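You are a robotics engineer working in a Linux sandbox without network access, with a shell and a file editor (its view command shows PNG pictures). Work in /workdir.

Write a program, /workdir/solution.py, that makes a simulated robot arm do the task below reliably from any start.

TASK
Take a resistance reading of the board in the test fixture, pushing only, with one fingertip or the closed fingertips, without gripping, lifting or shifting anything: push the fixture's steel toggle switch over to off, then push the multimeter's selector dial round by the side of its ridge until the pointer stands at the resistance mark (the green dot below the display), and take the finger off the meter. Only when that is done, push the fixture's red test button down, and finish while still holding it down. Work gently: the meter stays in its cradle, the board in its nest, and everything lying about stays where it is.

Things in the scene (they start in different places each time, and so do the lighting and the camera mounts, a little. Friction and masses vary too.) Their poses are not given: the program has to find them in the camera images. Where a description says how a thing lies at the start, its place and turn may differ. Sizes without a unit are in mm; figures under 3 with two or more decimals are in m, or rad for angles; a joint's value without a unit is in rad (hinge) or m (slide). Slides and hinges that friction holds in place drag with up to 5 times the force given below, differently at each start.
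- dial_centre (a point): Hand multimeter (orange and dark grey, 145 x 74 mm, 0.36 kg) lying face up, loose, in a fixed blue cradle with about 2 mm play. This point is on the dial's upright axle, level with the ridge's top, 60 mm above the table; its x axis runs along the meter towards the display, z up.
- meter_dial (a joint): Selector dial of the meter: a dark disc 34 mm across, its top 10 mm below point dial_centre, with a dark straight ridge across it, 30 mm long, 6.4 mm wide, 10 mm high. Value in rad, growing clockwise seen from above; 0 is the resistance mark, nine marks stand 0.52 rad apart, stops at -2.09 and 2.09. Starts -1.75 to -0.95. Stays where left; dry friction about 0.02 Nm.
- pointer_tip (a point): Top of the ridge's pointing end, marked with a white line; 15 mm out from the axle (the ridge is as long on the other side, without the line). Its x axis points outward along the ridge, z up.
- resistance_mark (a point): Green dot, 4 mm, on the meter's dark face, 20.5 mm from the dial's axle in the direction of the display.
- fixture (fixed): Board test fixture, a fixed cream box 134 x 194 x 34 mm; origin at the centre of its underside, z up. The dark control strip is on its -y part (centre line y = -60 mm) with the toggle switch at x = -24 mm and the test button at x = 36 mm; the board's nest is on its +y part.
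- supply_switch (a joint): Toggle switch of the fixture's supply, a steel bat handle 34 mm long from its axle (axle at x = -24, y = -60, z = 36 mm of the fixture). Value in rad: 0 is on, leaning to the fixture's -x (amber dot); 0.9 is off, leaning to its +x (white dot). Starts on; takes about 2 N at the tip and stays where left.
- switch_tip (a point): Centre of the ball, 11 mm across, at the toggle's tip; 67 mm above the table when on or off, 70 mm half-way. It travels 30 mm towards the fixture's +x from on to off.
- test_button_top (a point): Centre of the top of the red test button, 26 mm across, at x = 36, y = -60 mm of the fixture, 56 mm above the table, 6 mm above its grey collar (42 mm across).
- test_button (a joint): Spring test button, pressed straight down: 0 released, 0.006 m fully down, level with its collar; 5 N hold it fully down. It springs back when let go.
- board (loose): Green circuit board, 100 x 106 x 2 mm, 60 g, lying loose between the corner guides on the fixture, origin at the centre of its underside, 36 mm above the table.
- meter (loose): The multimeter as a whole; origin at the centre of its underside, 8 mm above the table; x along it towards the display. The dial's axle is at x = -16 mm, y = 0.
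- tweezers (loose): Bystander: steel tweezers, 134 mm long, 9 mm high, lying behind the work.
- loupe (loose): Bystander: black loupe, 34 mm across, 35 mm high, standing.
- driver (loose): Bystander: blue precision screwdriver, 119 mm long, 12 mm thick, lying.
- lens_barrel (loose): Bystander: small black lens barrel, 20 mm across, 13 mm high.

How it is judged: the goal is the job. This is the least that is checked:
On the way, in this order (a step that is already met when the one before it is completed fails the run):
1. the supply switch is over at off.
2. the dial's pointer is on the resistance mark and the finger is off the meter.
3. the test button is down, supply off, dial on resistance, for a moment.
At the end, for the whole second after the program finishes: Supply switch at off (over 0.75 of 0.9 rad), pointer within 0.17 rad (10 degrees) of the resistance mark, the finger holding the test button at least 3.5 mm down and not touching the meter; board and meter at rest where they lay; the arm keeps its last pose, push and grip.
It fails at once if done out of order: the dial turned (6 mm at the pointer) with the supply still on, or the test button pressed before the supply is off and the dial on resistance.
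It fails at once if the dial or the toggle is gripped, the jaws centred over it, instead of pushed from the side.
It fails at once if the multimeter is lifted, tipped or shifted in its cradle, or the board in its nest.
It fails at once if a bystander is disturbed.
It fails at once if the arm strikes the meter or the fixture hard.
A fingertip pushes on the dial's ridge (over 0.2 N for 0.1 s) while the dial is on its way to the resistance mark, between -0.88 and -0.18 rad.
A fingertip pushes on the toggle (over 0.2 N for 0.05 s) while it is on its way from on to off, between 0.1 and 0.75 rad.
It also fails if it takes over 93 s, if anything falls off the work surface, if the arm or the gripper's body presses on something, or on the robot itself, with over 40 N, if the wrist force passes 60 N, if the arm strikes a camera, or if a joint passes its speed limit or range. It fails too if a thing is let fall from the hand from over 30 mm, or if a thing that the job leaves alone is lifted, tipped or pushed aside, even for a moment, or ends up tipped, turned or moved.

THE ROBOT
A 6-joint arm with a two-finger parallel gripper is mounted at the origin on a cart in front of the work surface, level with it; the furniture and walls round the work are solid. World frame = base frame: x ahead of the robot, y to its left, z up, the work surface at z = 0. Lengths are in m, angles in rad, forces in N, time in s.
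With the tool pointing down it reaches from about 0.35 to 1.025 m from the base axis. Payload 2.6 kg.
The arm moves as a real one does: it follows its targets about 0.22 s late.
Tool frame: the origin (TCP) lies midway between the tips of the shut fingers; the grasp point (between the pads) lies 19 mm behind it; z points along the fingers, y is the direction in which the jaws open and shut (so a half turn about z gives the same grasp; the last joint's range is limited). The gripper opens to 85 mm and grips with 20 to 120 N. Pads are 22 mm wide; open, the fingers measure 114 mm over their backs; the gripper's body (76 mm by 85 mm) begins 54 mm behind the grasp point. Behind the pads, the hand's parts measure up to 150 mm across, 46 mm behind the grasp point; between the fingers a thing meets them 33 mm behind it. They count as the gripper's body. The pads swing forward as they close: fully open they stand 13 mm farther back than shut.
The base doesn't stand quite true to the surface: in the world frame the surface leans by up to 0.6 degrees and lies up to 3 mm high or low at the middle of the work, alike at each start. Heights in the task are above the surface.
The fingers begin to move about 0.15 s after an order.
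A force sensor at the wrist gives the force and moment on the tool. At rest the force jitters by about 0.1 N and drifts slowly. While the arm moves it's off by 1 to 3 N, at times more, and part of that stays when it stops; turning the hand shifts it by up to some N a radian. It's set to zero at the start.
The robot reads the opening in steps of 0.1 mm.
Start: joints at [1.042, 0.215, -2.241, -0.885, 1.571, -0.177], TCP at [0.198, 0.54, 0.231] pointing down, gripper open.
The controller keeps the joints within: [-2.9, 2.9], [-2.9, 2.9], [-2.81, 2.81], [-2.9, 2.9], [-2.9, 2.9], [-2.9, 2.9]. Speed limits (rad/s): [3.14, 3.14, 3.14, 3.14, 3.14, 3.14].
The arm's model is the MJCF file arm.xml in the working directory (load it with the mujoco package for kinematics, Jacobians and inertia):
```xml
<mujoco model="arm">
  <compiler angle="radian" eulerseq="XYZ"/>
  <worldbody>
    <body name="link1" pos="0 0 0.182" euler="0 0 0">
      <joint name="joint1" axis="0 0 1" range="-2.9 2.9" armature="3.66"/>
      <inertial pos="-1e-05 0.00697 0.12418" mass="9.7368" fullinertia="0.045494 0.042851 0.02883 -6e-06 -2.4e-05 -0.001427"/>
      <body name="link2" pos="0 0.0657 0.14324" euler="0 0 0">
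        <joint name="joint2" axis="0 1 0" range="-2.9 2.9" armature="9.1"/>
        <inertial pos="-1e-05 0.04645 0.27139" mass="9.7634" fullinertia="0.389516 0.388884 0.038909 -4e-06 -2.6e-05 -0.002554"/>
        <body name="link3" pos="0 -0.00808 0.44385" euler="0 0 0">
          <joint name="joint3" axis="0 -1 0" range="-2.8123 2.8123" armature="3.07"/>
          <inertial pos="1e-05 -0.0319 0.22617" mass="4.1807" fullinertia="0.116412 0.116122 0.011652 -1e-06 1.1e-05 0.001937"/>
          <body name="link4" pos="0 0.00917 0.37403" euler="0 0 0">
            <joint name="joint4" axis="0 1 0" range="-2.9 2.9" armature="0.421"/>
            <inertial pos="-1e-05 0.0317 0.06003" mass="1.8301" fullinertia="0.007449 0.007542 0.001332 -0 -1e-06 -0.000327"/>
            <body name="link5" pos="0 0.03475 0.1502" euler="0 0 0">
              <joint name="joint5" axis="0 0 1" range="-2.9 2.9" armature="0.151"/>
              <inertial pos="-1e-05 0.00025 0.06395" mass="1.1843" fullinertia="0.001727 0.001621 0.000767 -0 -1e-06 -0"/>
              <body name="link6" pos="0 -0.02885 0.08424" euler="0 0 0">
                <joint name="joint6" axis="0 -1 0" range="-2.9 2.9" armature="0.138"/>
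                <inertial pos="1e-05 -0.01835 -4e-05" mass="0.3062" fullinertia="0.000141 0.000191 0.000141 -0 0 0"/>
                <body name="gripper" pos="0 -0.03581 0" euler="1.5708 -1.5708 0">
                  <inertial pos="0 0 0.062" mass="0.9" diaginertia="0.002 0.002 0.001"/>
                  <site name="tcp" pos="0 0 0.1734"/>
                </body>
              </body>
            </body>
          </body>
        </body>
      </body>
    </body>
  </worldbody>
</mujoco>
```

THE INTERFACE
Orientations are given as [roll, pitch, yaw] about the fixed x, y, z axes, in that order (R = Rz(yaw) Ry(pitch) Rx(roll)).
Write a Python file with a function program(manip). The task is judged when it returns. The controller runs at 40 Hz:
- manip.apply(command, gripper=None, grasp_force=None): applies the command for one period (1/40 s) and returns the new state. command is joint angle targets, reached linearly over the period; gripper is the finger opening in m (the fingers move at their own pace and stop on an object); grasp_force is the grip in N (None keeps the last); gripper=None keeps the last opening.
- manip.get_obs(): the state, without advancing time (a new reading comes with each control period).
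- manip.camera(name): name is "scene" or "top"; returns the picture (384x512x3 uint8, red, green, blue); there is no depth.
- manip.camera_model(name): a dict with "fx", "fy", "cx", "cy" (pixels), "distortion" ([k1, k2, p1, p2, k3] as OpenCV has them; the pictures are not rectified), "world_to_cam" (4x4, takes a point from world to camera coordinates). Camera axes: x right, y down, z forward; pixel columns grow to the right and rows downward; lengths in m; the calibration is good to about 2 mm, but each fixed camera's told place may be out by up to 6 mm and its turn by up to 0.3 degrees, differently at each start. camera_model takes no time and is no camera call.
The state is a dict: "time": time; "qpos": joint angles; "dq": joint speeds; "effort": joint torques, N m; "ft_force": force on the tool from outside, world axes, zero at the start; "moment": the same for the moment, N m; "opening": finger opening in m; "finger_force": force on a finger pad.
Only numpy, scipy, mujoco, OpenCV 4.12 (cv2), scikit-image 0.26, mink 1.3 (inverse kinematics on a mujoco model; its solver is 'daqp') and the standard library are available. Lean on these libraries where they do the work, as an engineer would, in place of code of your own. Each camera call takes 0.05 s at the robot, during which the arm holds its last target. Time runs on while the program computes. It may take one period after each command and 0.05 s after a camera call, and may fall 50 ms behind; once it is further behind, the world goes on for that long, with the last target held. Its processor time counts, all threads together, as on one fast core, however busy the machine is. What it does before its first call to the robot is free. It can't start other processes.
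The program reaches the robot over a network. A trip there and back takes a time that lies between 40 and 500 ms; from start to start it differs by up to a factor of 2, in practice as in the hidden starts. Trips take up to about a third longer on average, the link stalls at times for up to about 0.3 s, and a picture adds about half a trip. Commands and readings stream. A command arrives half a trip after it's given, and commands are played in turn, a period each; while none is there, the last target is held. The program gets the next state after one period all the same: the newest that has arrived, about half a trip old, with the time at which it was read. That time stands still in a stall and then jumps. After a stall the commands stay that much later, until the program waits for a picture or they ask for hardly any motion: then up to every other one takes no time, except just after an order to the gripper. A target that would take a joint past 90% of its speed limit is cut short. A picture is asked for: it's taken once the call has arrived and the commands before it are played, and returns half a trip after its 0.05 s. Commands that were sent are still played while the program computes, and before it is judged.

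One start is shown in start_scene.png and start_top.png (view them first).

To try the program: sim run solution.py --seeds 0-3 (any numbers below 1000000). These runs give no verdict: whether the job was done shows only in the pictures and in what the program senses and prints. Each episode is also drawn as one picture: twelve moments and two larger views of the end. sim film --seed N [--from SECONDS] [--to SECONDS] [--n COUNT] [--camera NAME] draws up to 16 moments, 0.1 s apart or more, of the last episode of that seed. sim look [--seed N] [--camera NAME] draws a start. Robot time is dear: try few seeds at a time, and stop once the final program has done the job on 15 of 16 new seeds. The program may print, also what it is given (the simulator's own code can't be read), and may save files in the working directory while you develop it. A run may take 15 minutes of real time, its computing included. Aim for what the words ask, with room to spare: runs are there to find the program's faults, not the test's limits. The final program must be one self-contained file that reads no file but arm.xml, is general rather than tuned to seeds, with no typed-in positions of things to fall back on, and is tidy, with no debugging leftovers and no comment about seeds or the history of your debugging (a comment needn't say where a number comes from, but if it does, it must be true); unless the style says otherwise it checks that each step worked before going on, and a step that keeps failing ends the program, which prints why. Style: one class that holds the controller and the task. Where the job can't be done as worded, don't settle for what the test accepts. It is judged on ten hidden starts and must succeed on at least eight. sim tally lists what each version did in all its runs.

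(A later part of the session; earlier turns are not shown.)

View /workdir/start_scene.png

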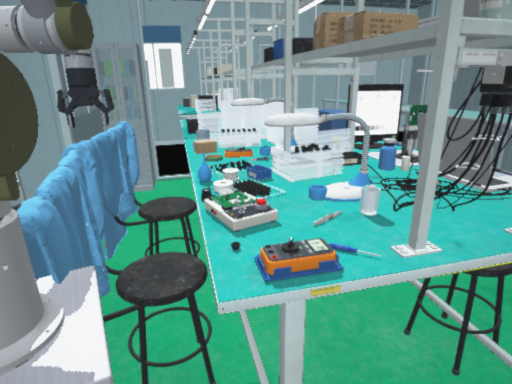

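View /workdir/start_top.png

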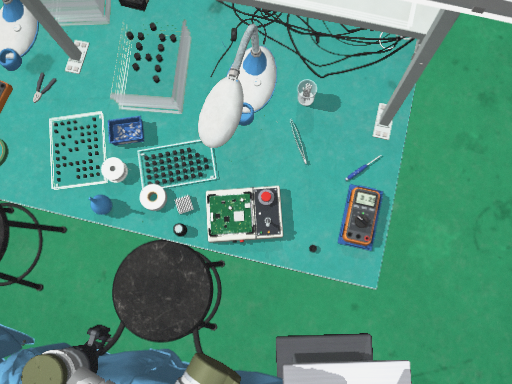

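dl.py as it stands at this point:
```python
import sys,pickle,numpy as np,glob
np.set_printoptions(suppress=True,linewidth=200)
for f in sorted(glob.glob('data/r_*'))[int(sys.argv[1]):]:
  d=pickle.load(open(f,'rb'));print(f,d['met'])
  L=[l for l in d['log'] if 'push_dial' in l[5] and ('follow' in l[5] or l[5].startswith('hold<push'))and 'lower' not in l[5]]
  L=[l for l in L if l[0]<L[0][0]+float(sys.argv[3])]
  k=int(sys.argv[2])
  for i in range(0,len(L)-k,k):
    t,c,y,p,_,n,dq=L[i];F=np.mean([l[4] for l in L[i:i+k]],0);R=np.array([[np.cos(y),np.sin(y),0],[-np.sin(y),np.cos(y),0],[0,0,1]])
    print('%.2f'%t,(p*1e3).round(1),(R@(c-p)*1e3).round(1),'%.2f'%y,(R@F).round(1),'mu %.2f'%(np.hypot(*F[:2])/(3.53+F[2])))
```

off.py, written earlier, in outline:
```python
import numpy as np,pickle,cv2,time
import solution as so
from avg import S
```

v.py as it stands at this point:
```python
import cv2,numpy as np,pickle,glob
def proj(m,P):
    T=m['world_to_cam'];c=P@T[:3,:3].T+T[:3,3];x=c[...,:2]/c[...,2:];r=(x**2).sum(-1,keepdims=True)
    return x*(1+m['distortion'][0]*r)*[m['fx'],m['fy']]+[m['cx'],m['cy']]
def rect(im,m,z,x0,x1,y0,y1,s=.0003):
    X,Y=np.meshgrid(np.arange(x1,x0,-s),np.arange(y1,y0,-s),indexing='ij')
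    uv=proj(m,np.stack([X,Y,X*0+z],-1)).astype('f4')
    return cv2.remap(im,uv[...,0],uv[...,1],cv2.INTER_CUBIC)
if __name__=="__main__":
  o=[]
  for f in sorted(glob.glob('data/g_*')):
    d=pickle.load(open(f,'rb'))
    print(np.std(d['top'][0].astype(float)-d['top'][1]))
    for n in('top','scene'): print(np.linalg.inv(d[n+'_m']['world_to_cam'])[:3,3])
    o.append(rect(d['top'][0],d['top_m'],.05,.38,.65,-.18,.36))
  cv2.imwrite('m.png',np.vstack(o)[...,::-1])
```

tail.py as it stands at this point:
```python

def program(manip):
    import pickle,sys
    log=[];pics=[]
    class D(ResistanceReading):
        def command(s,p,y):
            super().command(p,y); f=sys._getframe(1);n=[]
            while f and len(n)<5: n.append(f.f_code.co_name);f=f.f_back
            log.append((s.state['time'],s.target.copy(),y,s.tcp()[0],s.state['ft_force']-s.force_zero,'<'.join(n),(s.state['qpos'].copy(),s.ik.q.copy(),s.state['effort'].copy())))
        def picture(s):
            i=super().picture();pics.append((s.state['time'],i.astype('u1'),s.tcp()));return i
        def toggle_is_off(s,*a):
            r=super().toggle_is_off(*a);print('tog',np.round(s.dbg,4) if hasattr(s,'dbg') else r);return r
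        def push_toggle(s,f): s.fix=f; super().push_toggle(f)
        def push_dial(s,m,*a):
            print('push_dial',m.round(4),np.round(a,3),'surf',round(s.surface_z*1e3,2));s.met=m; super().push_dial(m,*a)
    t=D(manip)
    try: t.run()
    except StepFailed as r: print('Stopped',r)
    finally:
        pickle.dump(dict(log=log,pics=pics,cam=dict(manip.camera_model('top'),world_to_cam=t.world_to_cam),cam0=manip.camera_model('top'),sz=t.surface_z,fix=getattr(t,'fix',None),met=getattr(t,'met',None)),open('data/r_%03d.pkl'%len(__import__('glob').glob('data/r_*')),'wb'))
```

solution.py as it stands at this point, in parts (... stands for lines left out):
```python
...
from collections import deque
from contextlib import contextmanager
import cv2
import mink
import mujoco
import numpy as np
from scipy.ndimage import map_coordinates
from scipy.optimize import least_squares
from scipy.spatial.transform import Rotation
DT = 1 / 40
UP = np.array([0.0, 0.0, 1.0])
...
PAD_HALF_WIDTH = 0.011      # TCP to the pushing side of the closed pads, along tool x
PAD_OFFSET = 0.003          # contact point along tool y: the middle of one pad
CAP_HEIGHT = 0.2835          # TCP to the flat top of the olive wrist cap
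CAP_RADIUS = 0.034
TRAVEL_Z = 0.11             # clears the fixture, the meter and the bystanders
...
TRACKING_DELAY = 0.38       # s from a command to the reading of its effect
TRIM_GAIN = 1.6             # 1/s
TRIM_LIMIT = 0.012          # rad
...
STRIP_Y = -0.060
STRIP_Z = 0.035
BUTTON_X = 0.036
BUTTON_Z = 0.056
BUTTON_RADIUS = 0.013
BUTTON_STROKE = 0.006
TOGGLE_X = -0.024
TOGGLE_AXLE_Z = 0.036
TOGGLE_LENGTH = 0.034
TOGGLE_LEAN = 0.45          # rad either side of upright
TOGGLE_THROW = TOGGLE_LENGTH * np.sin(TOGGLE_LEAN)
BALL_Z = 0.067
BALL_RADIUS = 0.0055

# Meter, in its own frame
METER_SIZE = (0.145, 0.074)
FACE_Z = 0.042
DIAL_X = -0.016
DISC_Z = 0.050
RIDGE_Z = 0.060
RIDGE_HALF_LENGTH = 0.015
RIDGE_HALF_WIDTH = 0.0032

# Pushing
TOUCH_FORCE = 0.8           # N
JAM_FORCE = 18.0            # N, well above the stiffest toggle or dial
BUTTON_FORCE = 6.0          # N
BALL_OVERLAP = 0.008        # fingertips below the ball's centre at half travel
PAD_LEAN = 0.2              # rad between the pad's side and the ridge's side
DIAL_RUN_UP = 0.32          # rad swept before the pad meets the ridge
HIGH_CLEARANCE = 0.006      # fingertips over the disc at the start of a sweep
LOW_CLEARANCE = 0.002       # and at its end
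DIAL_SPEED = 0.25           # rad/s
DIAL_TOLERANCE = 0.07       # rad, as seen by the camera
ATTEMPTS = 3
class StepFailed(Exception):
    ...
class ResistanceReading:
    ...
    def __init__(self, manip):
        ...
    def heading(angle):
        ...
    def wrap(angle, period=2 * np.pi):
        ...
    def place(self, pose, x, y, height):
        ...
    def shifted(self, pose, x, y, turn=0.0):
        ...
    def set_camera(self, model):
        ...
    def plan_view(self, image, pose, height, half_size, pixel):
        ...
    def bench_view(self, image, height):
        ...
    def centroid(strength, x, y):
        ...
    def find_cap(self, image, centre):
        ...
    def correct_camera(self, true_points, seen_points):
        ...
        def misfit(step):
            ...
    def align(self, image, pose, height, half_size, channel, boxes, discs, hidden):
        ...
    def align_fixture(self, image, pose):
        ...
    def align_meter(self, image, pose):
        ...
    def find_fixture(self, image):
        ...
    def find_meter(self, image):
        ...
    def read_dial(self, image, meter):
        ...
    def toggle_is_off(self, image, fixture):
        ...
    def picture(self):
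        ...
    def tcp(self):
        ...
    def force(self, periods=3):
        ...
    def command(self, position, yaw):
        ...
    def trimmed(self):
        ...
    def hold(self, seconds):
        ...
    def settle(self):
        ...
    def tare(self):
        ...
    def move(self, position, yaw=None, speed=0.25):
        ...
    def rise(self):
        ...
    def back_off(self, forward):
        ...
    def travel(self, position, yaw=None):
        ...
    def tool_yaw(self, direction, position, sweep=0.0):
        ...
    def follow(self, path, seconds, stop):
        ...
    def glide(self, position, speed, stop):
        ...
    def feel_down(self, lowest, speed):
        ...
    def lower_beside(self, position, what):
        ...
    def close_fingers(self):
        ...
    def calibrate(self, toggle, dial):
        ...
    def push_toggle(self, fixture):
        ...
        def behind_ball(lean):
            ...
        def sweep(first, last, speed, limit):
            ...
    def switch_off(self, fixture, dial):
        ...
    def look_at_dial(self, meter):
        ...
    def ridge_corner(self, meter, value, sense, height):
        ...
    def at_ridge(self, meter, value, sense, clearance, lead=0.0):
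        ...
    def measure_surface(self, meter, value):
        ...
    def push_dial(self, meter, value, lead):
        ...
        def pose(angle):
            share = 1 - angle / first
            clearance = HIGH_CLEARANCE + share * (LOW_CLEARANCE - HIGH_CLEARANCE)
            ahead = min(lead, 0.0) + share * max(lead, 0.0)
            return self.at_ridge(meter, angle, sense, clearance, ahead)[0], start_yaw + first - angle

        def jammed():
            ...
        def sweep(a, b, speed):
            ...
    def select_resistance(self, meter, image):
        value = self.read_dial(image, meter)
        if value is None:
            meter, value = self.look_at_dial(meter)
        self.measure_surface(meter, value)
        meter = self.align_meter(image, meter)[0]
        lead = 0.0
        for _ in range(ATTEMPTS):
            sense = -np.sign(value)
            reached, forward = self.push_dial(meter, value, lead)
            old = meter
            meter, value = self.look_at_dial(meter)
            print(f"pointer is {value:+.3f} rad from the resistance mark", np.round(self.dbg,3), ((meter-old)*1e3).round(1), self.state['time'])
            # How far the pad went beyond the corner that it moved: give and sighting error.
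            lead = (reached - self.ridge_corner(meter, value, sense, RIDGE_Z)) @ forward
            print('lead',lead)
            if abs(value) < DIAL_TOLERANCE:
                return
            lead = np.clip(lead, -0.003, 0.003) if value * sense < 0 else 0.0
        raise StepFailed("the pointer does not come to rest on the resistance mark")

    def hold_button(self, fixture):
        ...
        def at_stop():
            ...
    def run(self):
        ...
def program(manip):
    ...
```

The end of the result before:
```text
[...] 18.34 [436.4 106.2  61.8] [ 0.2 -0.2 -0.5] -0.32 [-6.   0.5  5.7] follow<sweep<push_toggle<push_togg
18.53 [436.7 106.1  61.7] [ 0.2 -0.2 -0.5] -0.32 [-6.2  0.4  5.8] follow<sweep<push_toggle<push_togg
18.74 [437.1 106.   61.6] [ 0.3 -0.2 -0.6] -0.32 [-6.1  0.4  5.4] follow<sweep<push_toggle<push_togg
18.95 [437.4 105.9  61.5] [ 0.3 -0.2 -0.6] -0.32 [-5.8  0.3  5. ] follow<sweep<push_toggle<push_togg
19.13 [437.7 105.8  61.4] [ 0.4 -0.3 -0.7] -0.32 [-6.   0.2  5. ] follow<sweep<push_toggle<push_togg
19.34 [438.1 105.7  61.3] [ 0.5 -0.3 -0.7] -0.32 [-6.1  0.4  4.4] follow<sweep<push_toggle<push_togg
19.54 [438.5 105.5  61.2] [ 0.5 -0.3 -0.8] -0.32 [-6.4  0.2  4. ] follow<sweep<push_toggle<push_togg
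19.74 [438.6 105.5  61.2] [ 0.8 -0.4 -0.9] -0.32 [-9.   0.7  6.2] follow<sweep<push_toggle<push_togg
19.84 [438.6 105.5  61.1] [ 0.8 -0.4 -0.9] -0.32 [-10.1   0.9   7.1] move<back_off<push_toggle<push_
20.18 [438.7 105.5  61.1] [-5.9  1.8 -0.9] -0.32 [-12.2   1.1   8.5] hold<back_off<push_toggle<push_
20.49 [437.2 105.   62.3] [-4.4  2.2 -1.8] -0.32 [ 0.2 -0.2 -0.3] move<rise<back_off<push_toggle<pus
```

```bash
cd /workdir; python - <<'E'
s=open('solution.py').read()
s=s.replace("ahead = min(lead, 0.0) + share * max(lead, 0.0)","ahead = min(lead, 0.0) + min(abs(angle - first) / min(abs(first), 0.6), 1) * max(lead, 0.0)")
s=s.replace("        lead = 0.0\n        for _","        lead = CRADLE_PLAY + 0.0005\n        for _")
s=s.replace("np.clip(lead, -0.003, 0.003)","np.clip(lead, -0.003, 0.004)")
s=s.replace("FACE_Z = 0.042","CRADLE_PLAY = 0.002\nFACE_Z = 0.042")
s=s.replace("PAD_LEAN = 0.2 ","PAD_LEAN = 0.15")
open('solution.py','w').write(s)
s=open('tail.py').read()
s=s.replace("s.met=m; super().push_dial(m,*a)","s.met=m; return super().push_dial(m,*a)")
s=s.replace("    t=D(manip)","""        def back_off(s,f):
            if SNAP and hasattr(s,'met'): side.append(manip.camera('scene'))
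            super().back_off(f)
            if SNAP and hasattr(s,'met'): side.append(manip.camera('scene'))
    side=[];SNAP=True
    t=D(manip)""").replace("dict(log=log,","dict(side=side,sm=manip.camera_model('scene'),log=log,")
open('tail.py','w').write(s)
E
cat solution.py tail.py > dev.py; sim run dev.py --seeds 1-2;python dl.py -2 12 11
cat > side.py <<'E'
import sys,glob
from off import *
from v import proj
rows=[]
for f in sorted(glob.glob('data/r_*'))[int(sys.argv[1]):]:
    d=pickle.load(open(f,'rb'));c=proj(d['sm'],np.array([*d['met'][:2],.04])).round().astype(int)
    a,b=[cv2.resize(i[c[1]-35:c[1]+30,c[0]-55:c[0]+45].astype('f4'),None,fx=6,fy=6,interpolation=cv2.INTER_CUBIC) for i in d['side'][:2]]
    rows.append(np.hstack([a*1.3,b*1.3,128+2*(a-b)]))
cv2.imwrite('m.png',np.clip(np.vstack(rows),0,255).astype('u1')[...,::-1])
E
python side.py -2
```

View /workdir/m.png

```text
seed 1: ran (76.23 s, 0.06 s of it while the program computed)
  peaks (forces smoothed over 0.04 s; joint_speed as a share of its limit): {'wrist_N': 16.94, 'joint_speed': 0.3}
  printed:
    cal [-0.0014 -0.0043  0.0014 -0.0012  0.0014 -0.0005] [-0.02  0.08 -0.12 -0.07  0.14 -0.03  0.04  0.  ]
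    tog [ 1.55000e-02 -1.00000e-03  9.64262e+01  8.75016e+01]
    supply switch is off
    push_dial [ 0.5501 -0.0608 -0.0103] [-1.339  0.002] surf -2.92
    pointer is -0.106 rad from the resistance mark [-1.02000e-01 -1.40000e-02  8.00000e-03  1.24706e+02] [-0.4 -1.9  1.9] 44.3083
    lead 0.001741901163488029
    push_dial [ 0.5497 -0.0628 -0.0084] [-0.106  0.002] surf -2.92
    pointer is +0.089 rad from the resistance mark [ 1.090e-01 -6.600e-02  8.000e-03  8.908e+01] [-0.  -0.  -0.2] 55.45
    lead 0.0001473850473404898
    push_dial [ 0.5497 -0.0628 -0.0085] [0.089 0.   ] surf -2.92
    pointer is -0.028 rad from the resistance mark [-4.20000e-02  4.50000e-02  8.00000e-03  1.24761e+02] [ 0.3  0.8 -1.4] 65.325
    lead -0.0013731428023070326
    holding the test button 6.1 mm down with 9.9 N
seed 2: ran (56.07 s)
  peaks (forces smoothed over 0.04 s; joint_speed as a share of its limit): {'wrist_N': 16.89, 'joint_speed': 0.39}
  printed:
    cal [ 0.0014 -0.0018  0.0019  0.0006 -0.0041 -0.004 ] [ 0.01  0.07 -0.12 -0.03  0.04 -0.09  0.09  0.07]
    tog [1.500000e-02 1.000000e-03 1.256374e+02 7.923040e+01]
    supply switch is off
    push_dial [ 0.4544 -0.0068 -0.51  ] [-1.575  0.002] surf -2.24
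    pointer is +0.055 rad from the resistance mark [ 6.60000e-02 -3.60000e-02  7.00000e-03  1.56021e+02] [-0.6 -1.8  2.5] 44.5333
    lead 0.00024812126694991884
    holding the test button 6.1 mm down with 9.8 N
seed 1 drawn, picture: /workdir/pics/film_15_1.png
seed 2 drawn, picture: /workdir/pics/film_15_2.png
2 run
data/r_006.pkl [ 0.45436244 -0.00682604 -0.51000694]
32.80 [428.7  17.4  53.8] [ 0.1 -0.2 -0. ] -0.34 [0.1 0.1 0.1] mu 0.05
33.10 [428.3  17.2  53.5] [1.5 1.4 0.1] -0.42 [ 0.2  0.1 -0.2] mu 0.06
33.40 [428.4  17.2  53.2] [2.5 2.7 0.2] -0.49 [0.2 0.2 0.1] mu 0.08
33.70 [432.2  17.8  53.5] [ 0.5  1.6 -0.2] -0.57 [ 0.2  0.1 -0. ] mu 0.06
34.00 [434.2  19.3  53.5] [ 0.8  0.4 -0.3] -0.64 [-0.2  0.3  0.3] mu 0.10
34.29 [435.3  19.8  53.2] [ 1.4  0.5 -0.2] -0.72 [-1.4  0.3  1.1] mu 0.30
34.59 [436.9  19.7  53.1] [ 1.1  0.5 -0.3] -0.78 [-2.2  0.2  1.9] mu 0.40
34.90 [437.8  19.7  52.9] [ 1.6  1.  -0.2] -0.86 [-6.  -0.7  4.9] mu 0.72
35.20 [438.7  20.1  52.6] [ 2.4  1.3 -0.1] -0.93 [-8.2 -1.4  7. ] mu 0.78
35.50 [440.5  19.9  52.5] [ 2.   1.1 -0.2] -1.01 [-8.2 -1.8  7.4] mu 0.77
35.80 [442.4  19.6  52.4] [ 1.6  0.8 -0.3] -1.08 [-7.9 -2.1  7.6] mu 0.73
36.10 [444.1  19.3  52.4] [ 1.4  0.6 -0.3] -1.16 [-8.  -2.2  7.7] mu 0.74
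36.39 [445.5  19.   52.3] [ 1.3  0.5 -0.4] -1.23 [-7.7 -2.   8.2] mu 0.68
36.70 [447.   18.6  52.2] [ 1.4  0.4 -0.5] -1.31 [-7.9 -1.4  7.8] mu 0.70
37.00 [448.2  18.4  52. ] [ 1.7  0.4 -0.4] -1.38 [-8.2 -1.1  8. ] mu 0.71
37.30 [449.4  18.1  51.9] [ 2.1  0.5 -0.5] -1.46 [-7.6 -1.2  8. ] mu 0.67
37.59 [450.1  17.3  51.5] [ 2.1  1.  -0.2] -1.53 [-6.7 -1.1  7.1] mu 0.64
37.90 [451.2  16.9  51.3] [ 2.1  0.7 -0.1] -1.57 [-8.8 -0.4  6.7] mu 0.86
38.20 [452.   16.3  51.3] [ 2.3  1.  -0.3] -1.65 [-9.9  0.   6.5] mu 0.99
38.50 [453.3  15.1  51.3] [ 2.   0.7 -0.5] -1.73 [-11.2   1.2   6. ] mu 1.18
38.80 [454.7  13.5  51.4] [ 1.6  0.3 -0.7] -1.80 [-11.3   2.2   5.9] mu 1.21
39.10 [455.9  12.   51.4] [ 1.3 -0.1 -0.9] -1.88 [-11.4   3.1   6.3] mu 1.20
39.40 [456.8  10.7  51.3] [ 1.2 -0.3 -1. ] -1.95 [-11.6   3.8   7. ] mu 1.15
39.70 [457.6   9.4  51.3] [ 1.3 -0.4 -1.1] -2.03 [-12.2   4.6   8. ] mu 1.13
40.00 [458.3   8.2  51.2] [ 1.3 -0.5 -1.2] -2.10 [-12.7   5.7   8.7] mu 1.14
40.30 [458.8   6.7  51.2] [ 1.1 -0.8 -1.3] -2.16 [-13.    5.6   9.6] mu 1.08
40.59 [458.6   5.4  50.9] [ 0.3 -0.9 -1. ] -2.19 [-11.8   4.9   9.7] mu 0.96
data/r_007.pkl [ 0.54970885 -0.06276451 -0.00851737]
33.03 [518.9 -47.9  53.2] [-0.2 -0.2 -0.1] -0.08 [ 0.1 -0.2  0.1] mu 0.05
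33.33 [518.7 -48.   53.1] [ 1.1  1.2 -0.2] -0.15 [-0.1  0.  -0.1] mu 0.04
33.63 [519.1 -48.1  52.8] [ 1.7  2.6 -0.1] -0.23 [ 0.1  0.2 -0.1] mu 0.06
33.93 [521.4 -47.3  53.3] [ 0.6  2.4 -0.7] -0.30 [ 0.  -0.1 -0.1] mu 0.02
34.23 [523.4 -44.9  53.5] [ 0.6  0.7 -1.1] -0.38 [-0.5 -0.1  0.2] mu 0.15
34.53 [524.6 -43.9  53.1] [ 1.   0.5 -0.9] -0.45 [-1.7 -0.   1.7] mu 0.33
34.83 [525.4 -43.2  51.5] [1.8 0.7 0.5] -0.53 [-1.8  0.1  1.8] mu 0.35
35.13 [526.9 -43.1  51.1] [1.7 1.  0.7] -0.60 [-3.4 -0.5  2.3] mu 0.58
35.43 [527.9 -42.9  50.9] [2.  1.4 0.7] -0.68 [-7.  -2.3  4.7] mu 0.89
35.73 [529.3 -42.5  50.9] [2.1 1.4 0.6] -0.75 [-8.  -2.2  4.3] mu 1.05
36.03 [530.9 -42.1  51. ] [1.9 1.1 0.3] -0.83 [-8.  -2.4  2.6] mu 1.37
36.33 [532.6 -42.1  51.1] [ 1.6  1.1 -0. ] -0.90 [-7.9 -2.7  2.7] mu 1.33
36.63 [534.3 -42.   51. ] [ 1.4  0.8 -0.1] -0.98 [-8.2 -2.4  3. ] mu 1.32
36.94 [536. -42.  51.] [ 1.3  0.5 -0.3] -1.05 [-8.6 -2.   3.2] mu 1.32
37.23 [537.5 -42.1  51. ] [ 1.4  0.3 -0.4] -1.13 [-9.1 -1.3  3.6] mu 1.29
37.53 [539.  -42.2  50.9] [ 1.5  0.2 -0.6] -1.20 [-9.4 -1.   4.1] mu 1.23
37.83 [540.4 -42.5  50.9] [ 1.7  0.  -0.7] -1.28 [-9.7 -0.9  4.8] mu 1.17
38.13 [541.9 -42.8  50.8] [ 1.9 -0.1 -0.8] -1.35 [-9.9 -0.1  5.6] mu 1.09
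38.44 [543.3 -43.2  50.8] [ 2.  -0.2 -0.9] -1.43 [-11.    0.4   6.5] mu 1.10
38.74 [544.6 -43.7  50.7] [ 2.3 -0.2 -1. ] -1.50 [-10.9   0.5   7.6] mu 0.99
39.03 [545.7 -44.   50.5] [ 2.8 -0.2 -1.1] -1.58 [-11.3   0.1   8.7] mu 0.92
39.33 [546.8 -44.3  50.3] [ 3.4  0.  -1.1] -1.65 [-12.4   0.7  10. ] mu 0.92
39.63 [548.  -45.3  50.3] [ 2.8 -0.8 -1.1] -1.68 [-13.9   2.9   9.9] mu 1.05
39.85 [548.6 -46.1  50.4] [ 2.5 -1.  -1.2] -1.71 [-14.4   4.8  10.2] mu 1.11
40.23 [549.1 -47.3  50.3] [ 1.6 -1.3 -1.2] -1.73 [-13.9   4.6  10.9] mu 1.02
40.54 [548.6 -48.1  49.8] [ 0.8 -1.  -0.7] -1.73 [-12.8   4.7  10.1] mu 1.00
```

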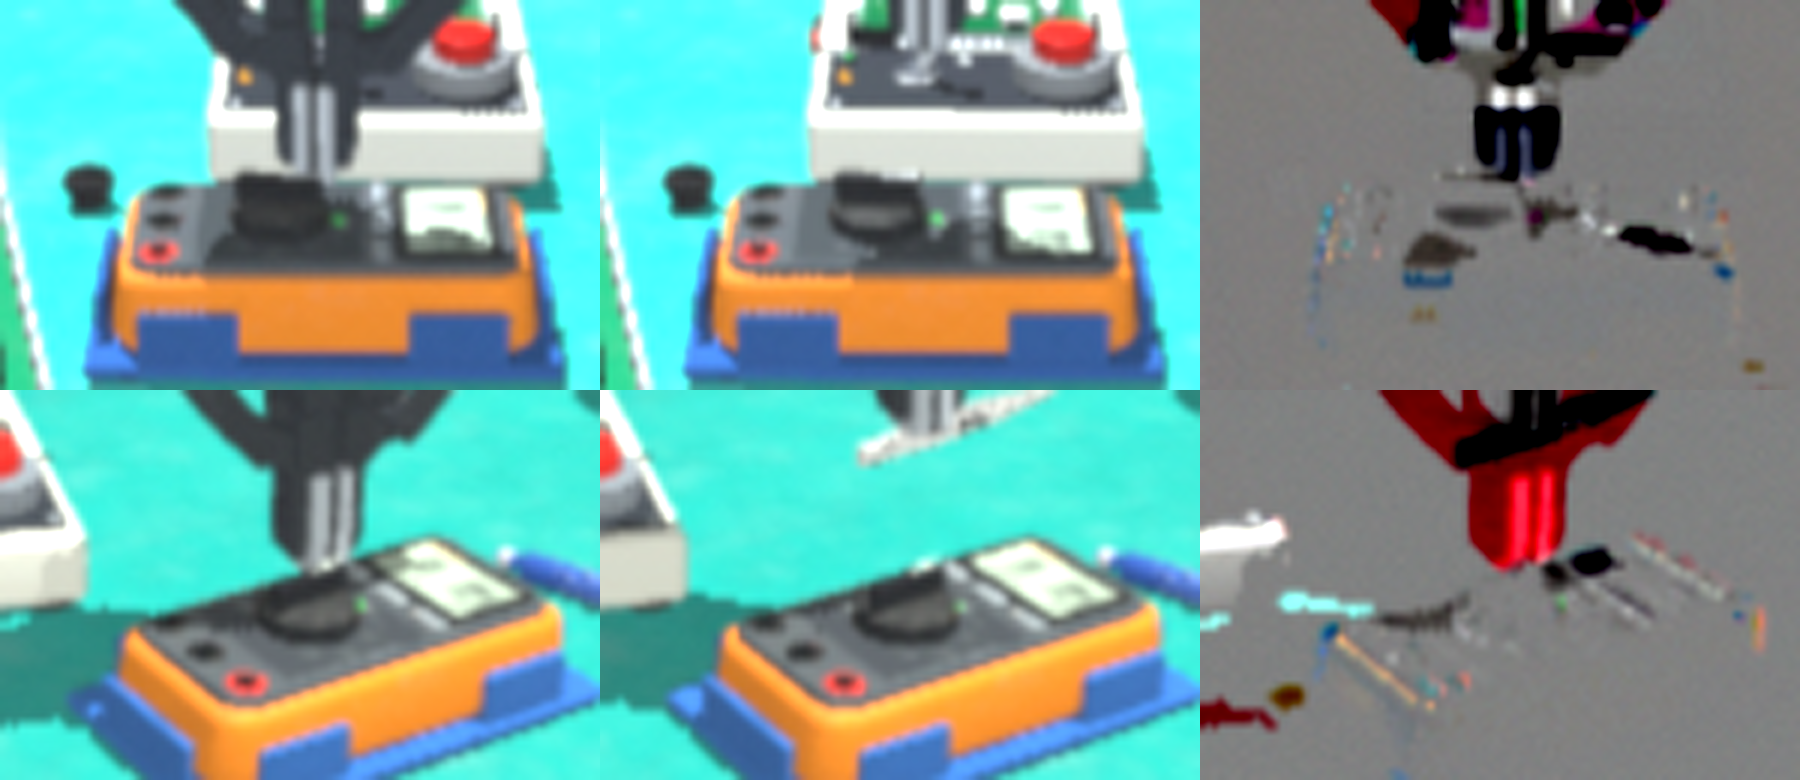

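```bash
cd /workdir; python - <<'E'
import glob
from off import *
from v import proj
np.set_printoptions(linewidth=200)
o=[]
for f in ['data/r_007.pkl','data/r_002.pkl','data/r_006.pkl','data/r_003.pkl','data/r_001.pkl']:
    d=pickle.load(open(f,'rb'));t=mk(d['cam']);t.surface_z=d['sz']
    c=proj(d['cam'],t.place(d['met'],-.016,0,.06)).round().astype(int)
    for k,(_,im,_) in enumerate(d['pics'][6:]):
        m,s=t.align_meter(im.astype('f4'),d['met'])
        if s<.93 or np.linalg.norm(_[0][:2]-m[:2])<.08: continue
        if f.endswith('7.pkl'): print(im[c[1]-8:c[1]+8,c[0]-6:c[0]+6,0])
        B=cv2.resize(np.clip(im[c[1]-11:c[1]+11,c[0]-11:c[0]+11]*1.6,0,255).astype('u1'),None,fx=18,fy=18,interpolation=0)
        cv2.putText(B,'%s %.3f'%(f[-7:-4],t.read_dial(im.astype('f4'),m)),(2,15),0,.6,(255,255,0));o.append(B)
while len(o)%4:o.append(o[0]*0)
cv2.imwrite('m.png',np.vstack([np.hstack(o[i:i+4]) for i in range(0,len(o),4)])[...,::-1])
E
```

View /workdir/m.png

```text
[[ 86  86  84  84  97 111 106  88  83  83  83  78]
 [110 106  80  81  89 107 118  90  91 104 101  82]
 [113 110  82  77  70  90 127  78  86 101  99  84]
 [ 79  79  75  66  48 106 160  54  68  75  79  81]
 [ 77  64  60  58  36 123 195  67  66  65  74  83]
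 [ 61  60  62  58  39  98 156 101  72  65  69  86]
 [ 52  62  61  56  38  93 153 110  69  68  67  72]
 [ 57  57  65  54  37  65 124 135  64  73  70  76]
 [ 61  60  64  62  56  32  53  55  57  73  76  73]
 [ 61  59  68  63  59  38  51  55  52  75  82  74]
 [ 55  49  65  63  60  34  46  56  58  73  87  72]
 [ 46  63  63  63  57  32  44  58  58  73  73  73]
 [ 44  58  64  62  59  41  40  59  62  75  66  72]
 [ 44  46  59  61  59  50  37  56  61  71  69  78]
 [ 58  50  50  56  51  38  35  44  57  68  73  84]
 [ 82  75  53  49  43  41  40  56  65  74  82  78]]
[[ 85  84  82  84  96 112 110  87  81  86  87  82]
 [109 106  81  83  89 103 111  92  89 104 101  86]
 [112 107  82  77  73  68  93  97  88 102  98  83]
 [ 79  77  76  66  53  69 126 146  66  76  81  80]
 [ 75  67  60  61  40  68 129 145  57  67  70  83]
 [ 65  61  62  58  38  63 126 151  61  66  66  86]
 [ 57  63  60  60  36  65 129 146  61  71  69  74]
 [ 63  63  63  54  40  59 116 135  62  73  70  78]
 [ 62  62  63  62  55  35  53  58  62  72  76  80]
 [ 59  61  68  62  58  34  55  58  64  69  76  70]
 [ 53  52  63  62  60  34  50  55  61  79  87  72]
 [ 48  62  65  63  56  38  52  59  66  72  79  71]
 [ 40  60  62  59  55  37  52  61  68  69  71  77]
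 [ 46  47  59  62  58  37  49  61  67  66  67  77]
 [ 58  47  44  53  51  37  43  52  58  67  75  83]
 [ 80  75  51  45  45  52  51  57  64  73  80  81]]
[[ 89  84  80  91 107 118 100  83  86  89  84  80]
 [119  99  80  89 101 103 106  87 101 114  97  81]
 [108  96  79  75  69  88 117  82  93  99  89  81]
 [ 77  73  65  62  53 105 162  60  71  74  79  81]
 [ 72  52  60  58  34 124 194  55  66  70  76  87]
 [ 52  62  62  56  36 103 163  59  76  67  72  98]
 [ 60  62  62  56  38 103 164  68  69  68  70  75]
 [ 61  64  60  56  44  90 146  91  67  73  76  77]
 [ 63  62  63  62  56  44  68  56  71  73  78  79]
 [ 62  68  64  64  58  41  56  54  69  77  78  73]
 [ 60  63  65  62  57  39  59  59  75  78  82  74]
 [ 55  63  66  62  55  38  56  60  74  76  74  74]
 [ 47  58  65  61  56  38  60  62  74  67  74  77]
 [ 44  46  58  62  55  37  56  63  71  67  75  89]
 [ 56  47  47  55  51  34  40  58  64  64  82  85]
 [ 79  75  56  49  44  46  54  61  69  79  77  80]]
```

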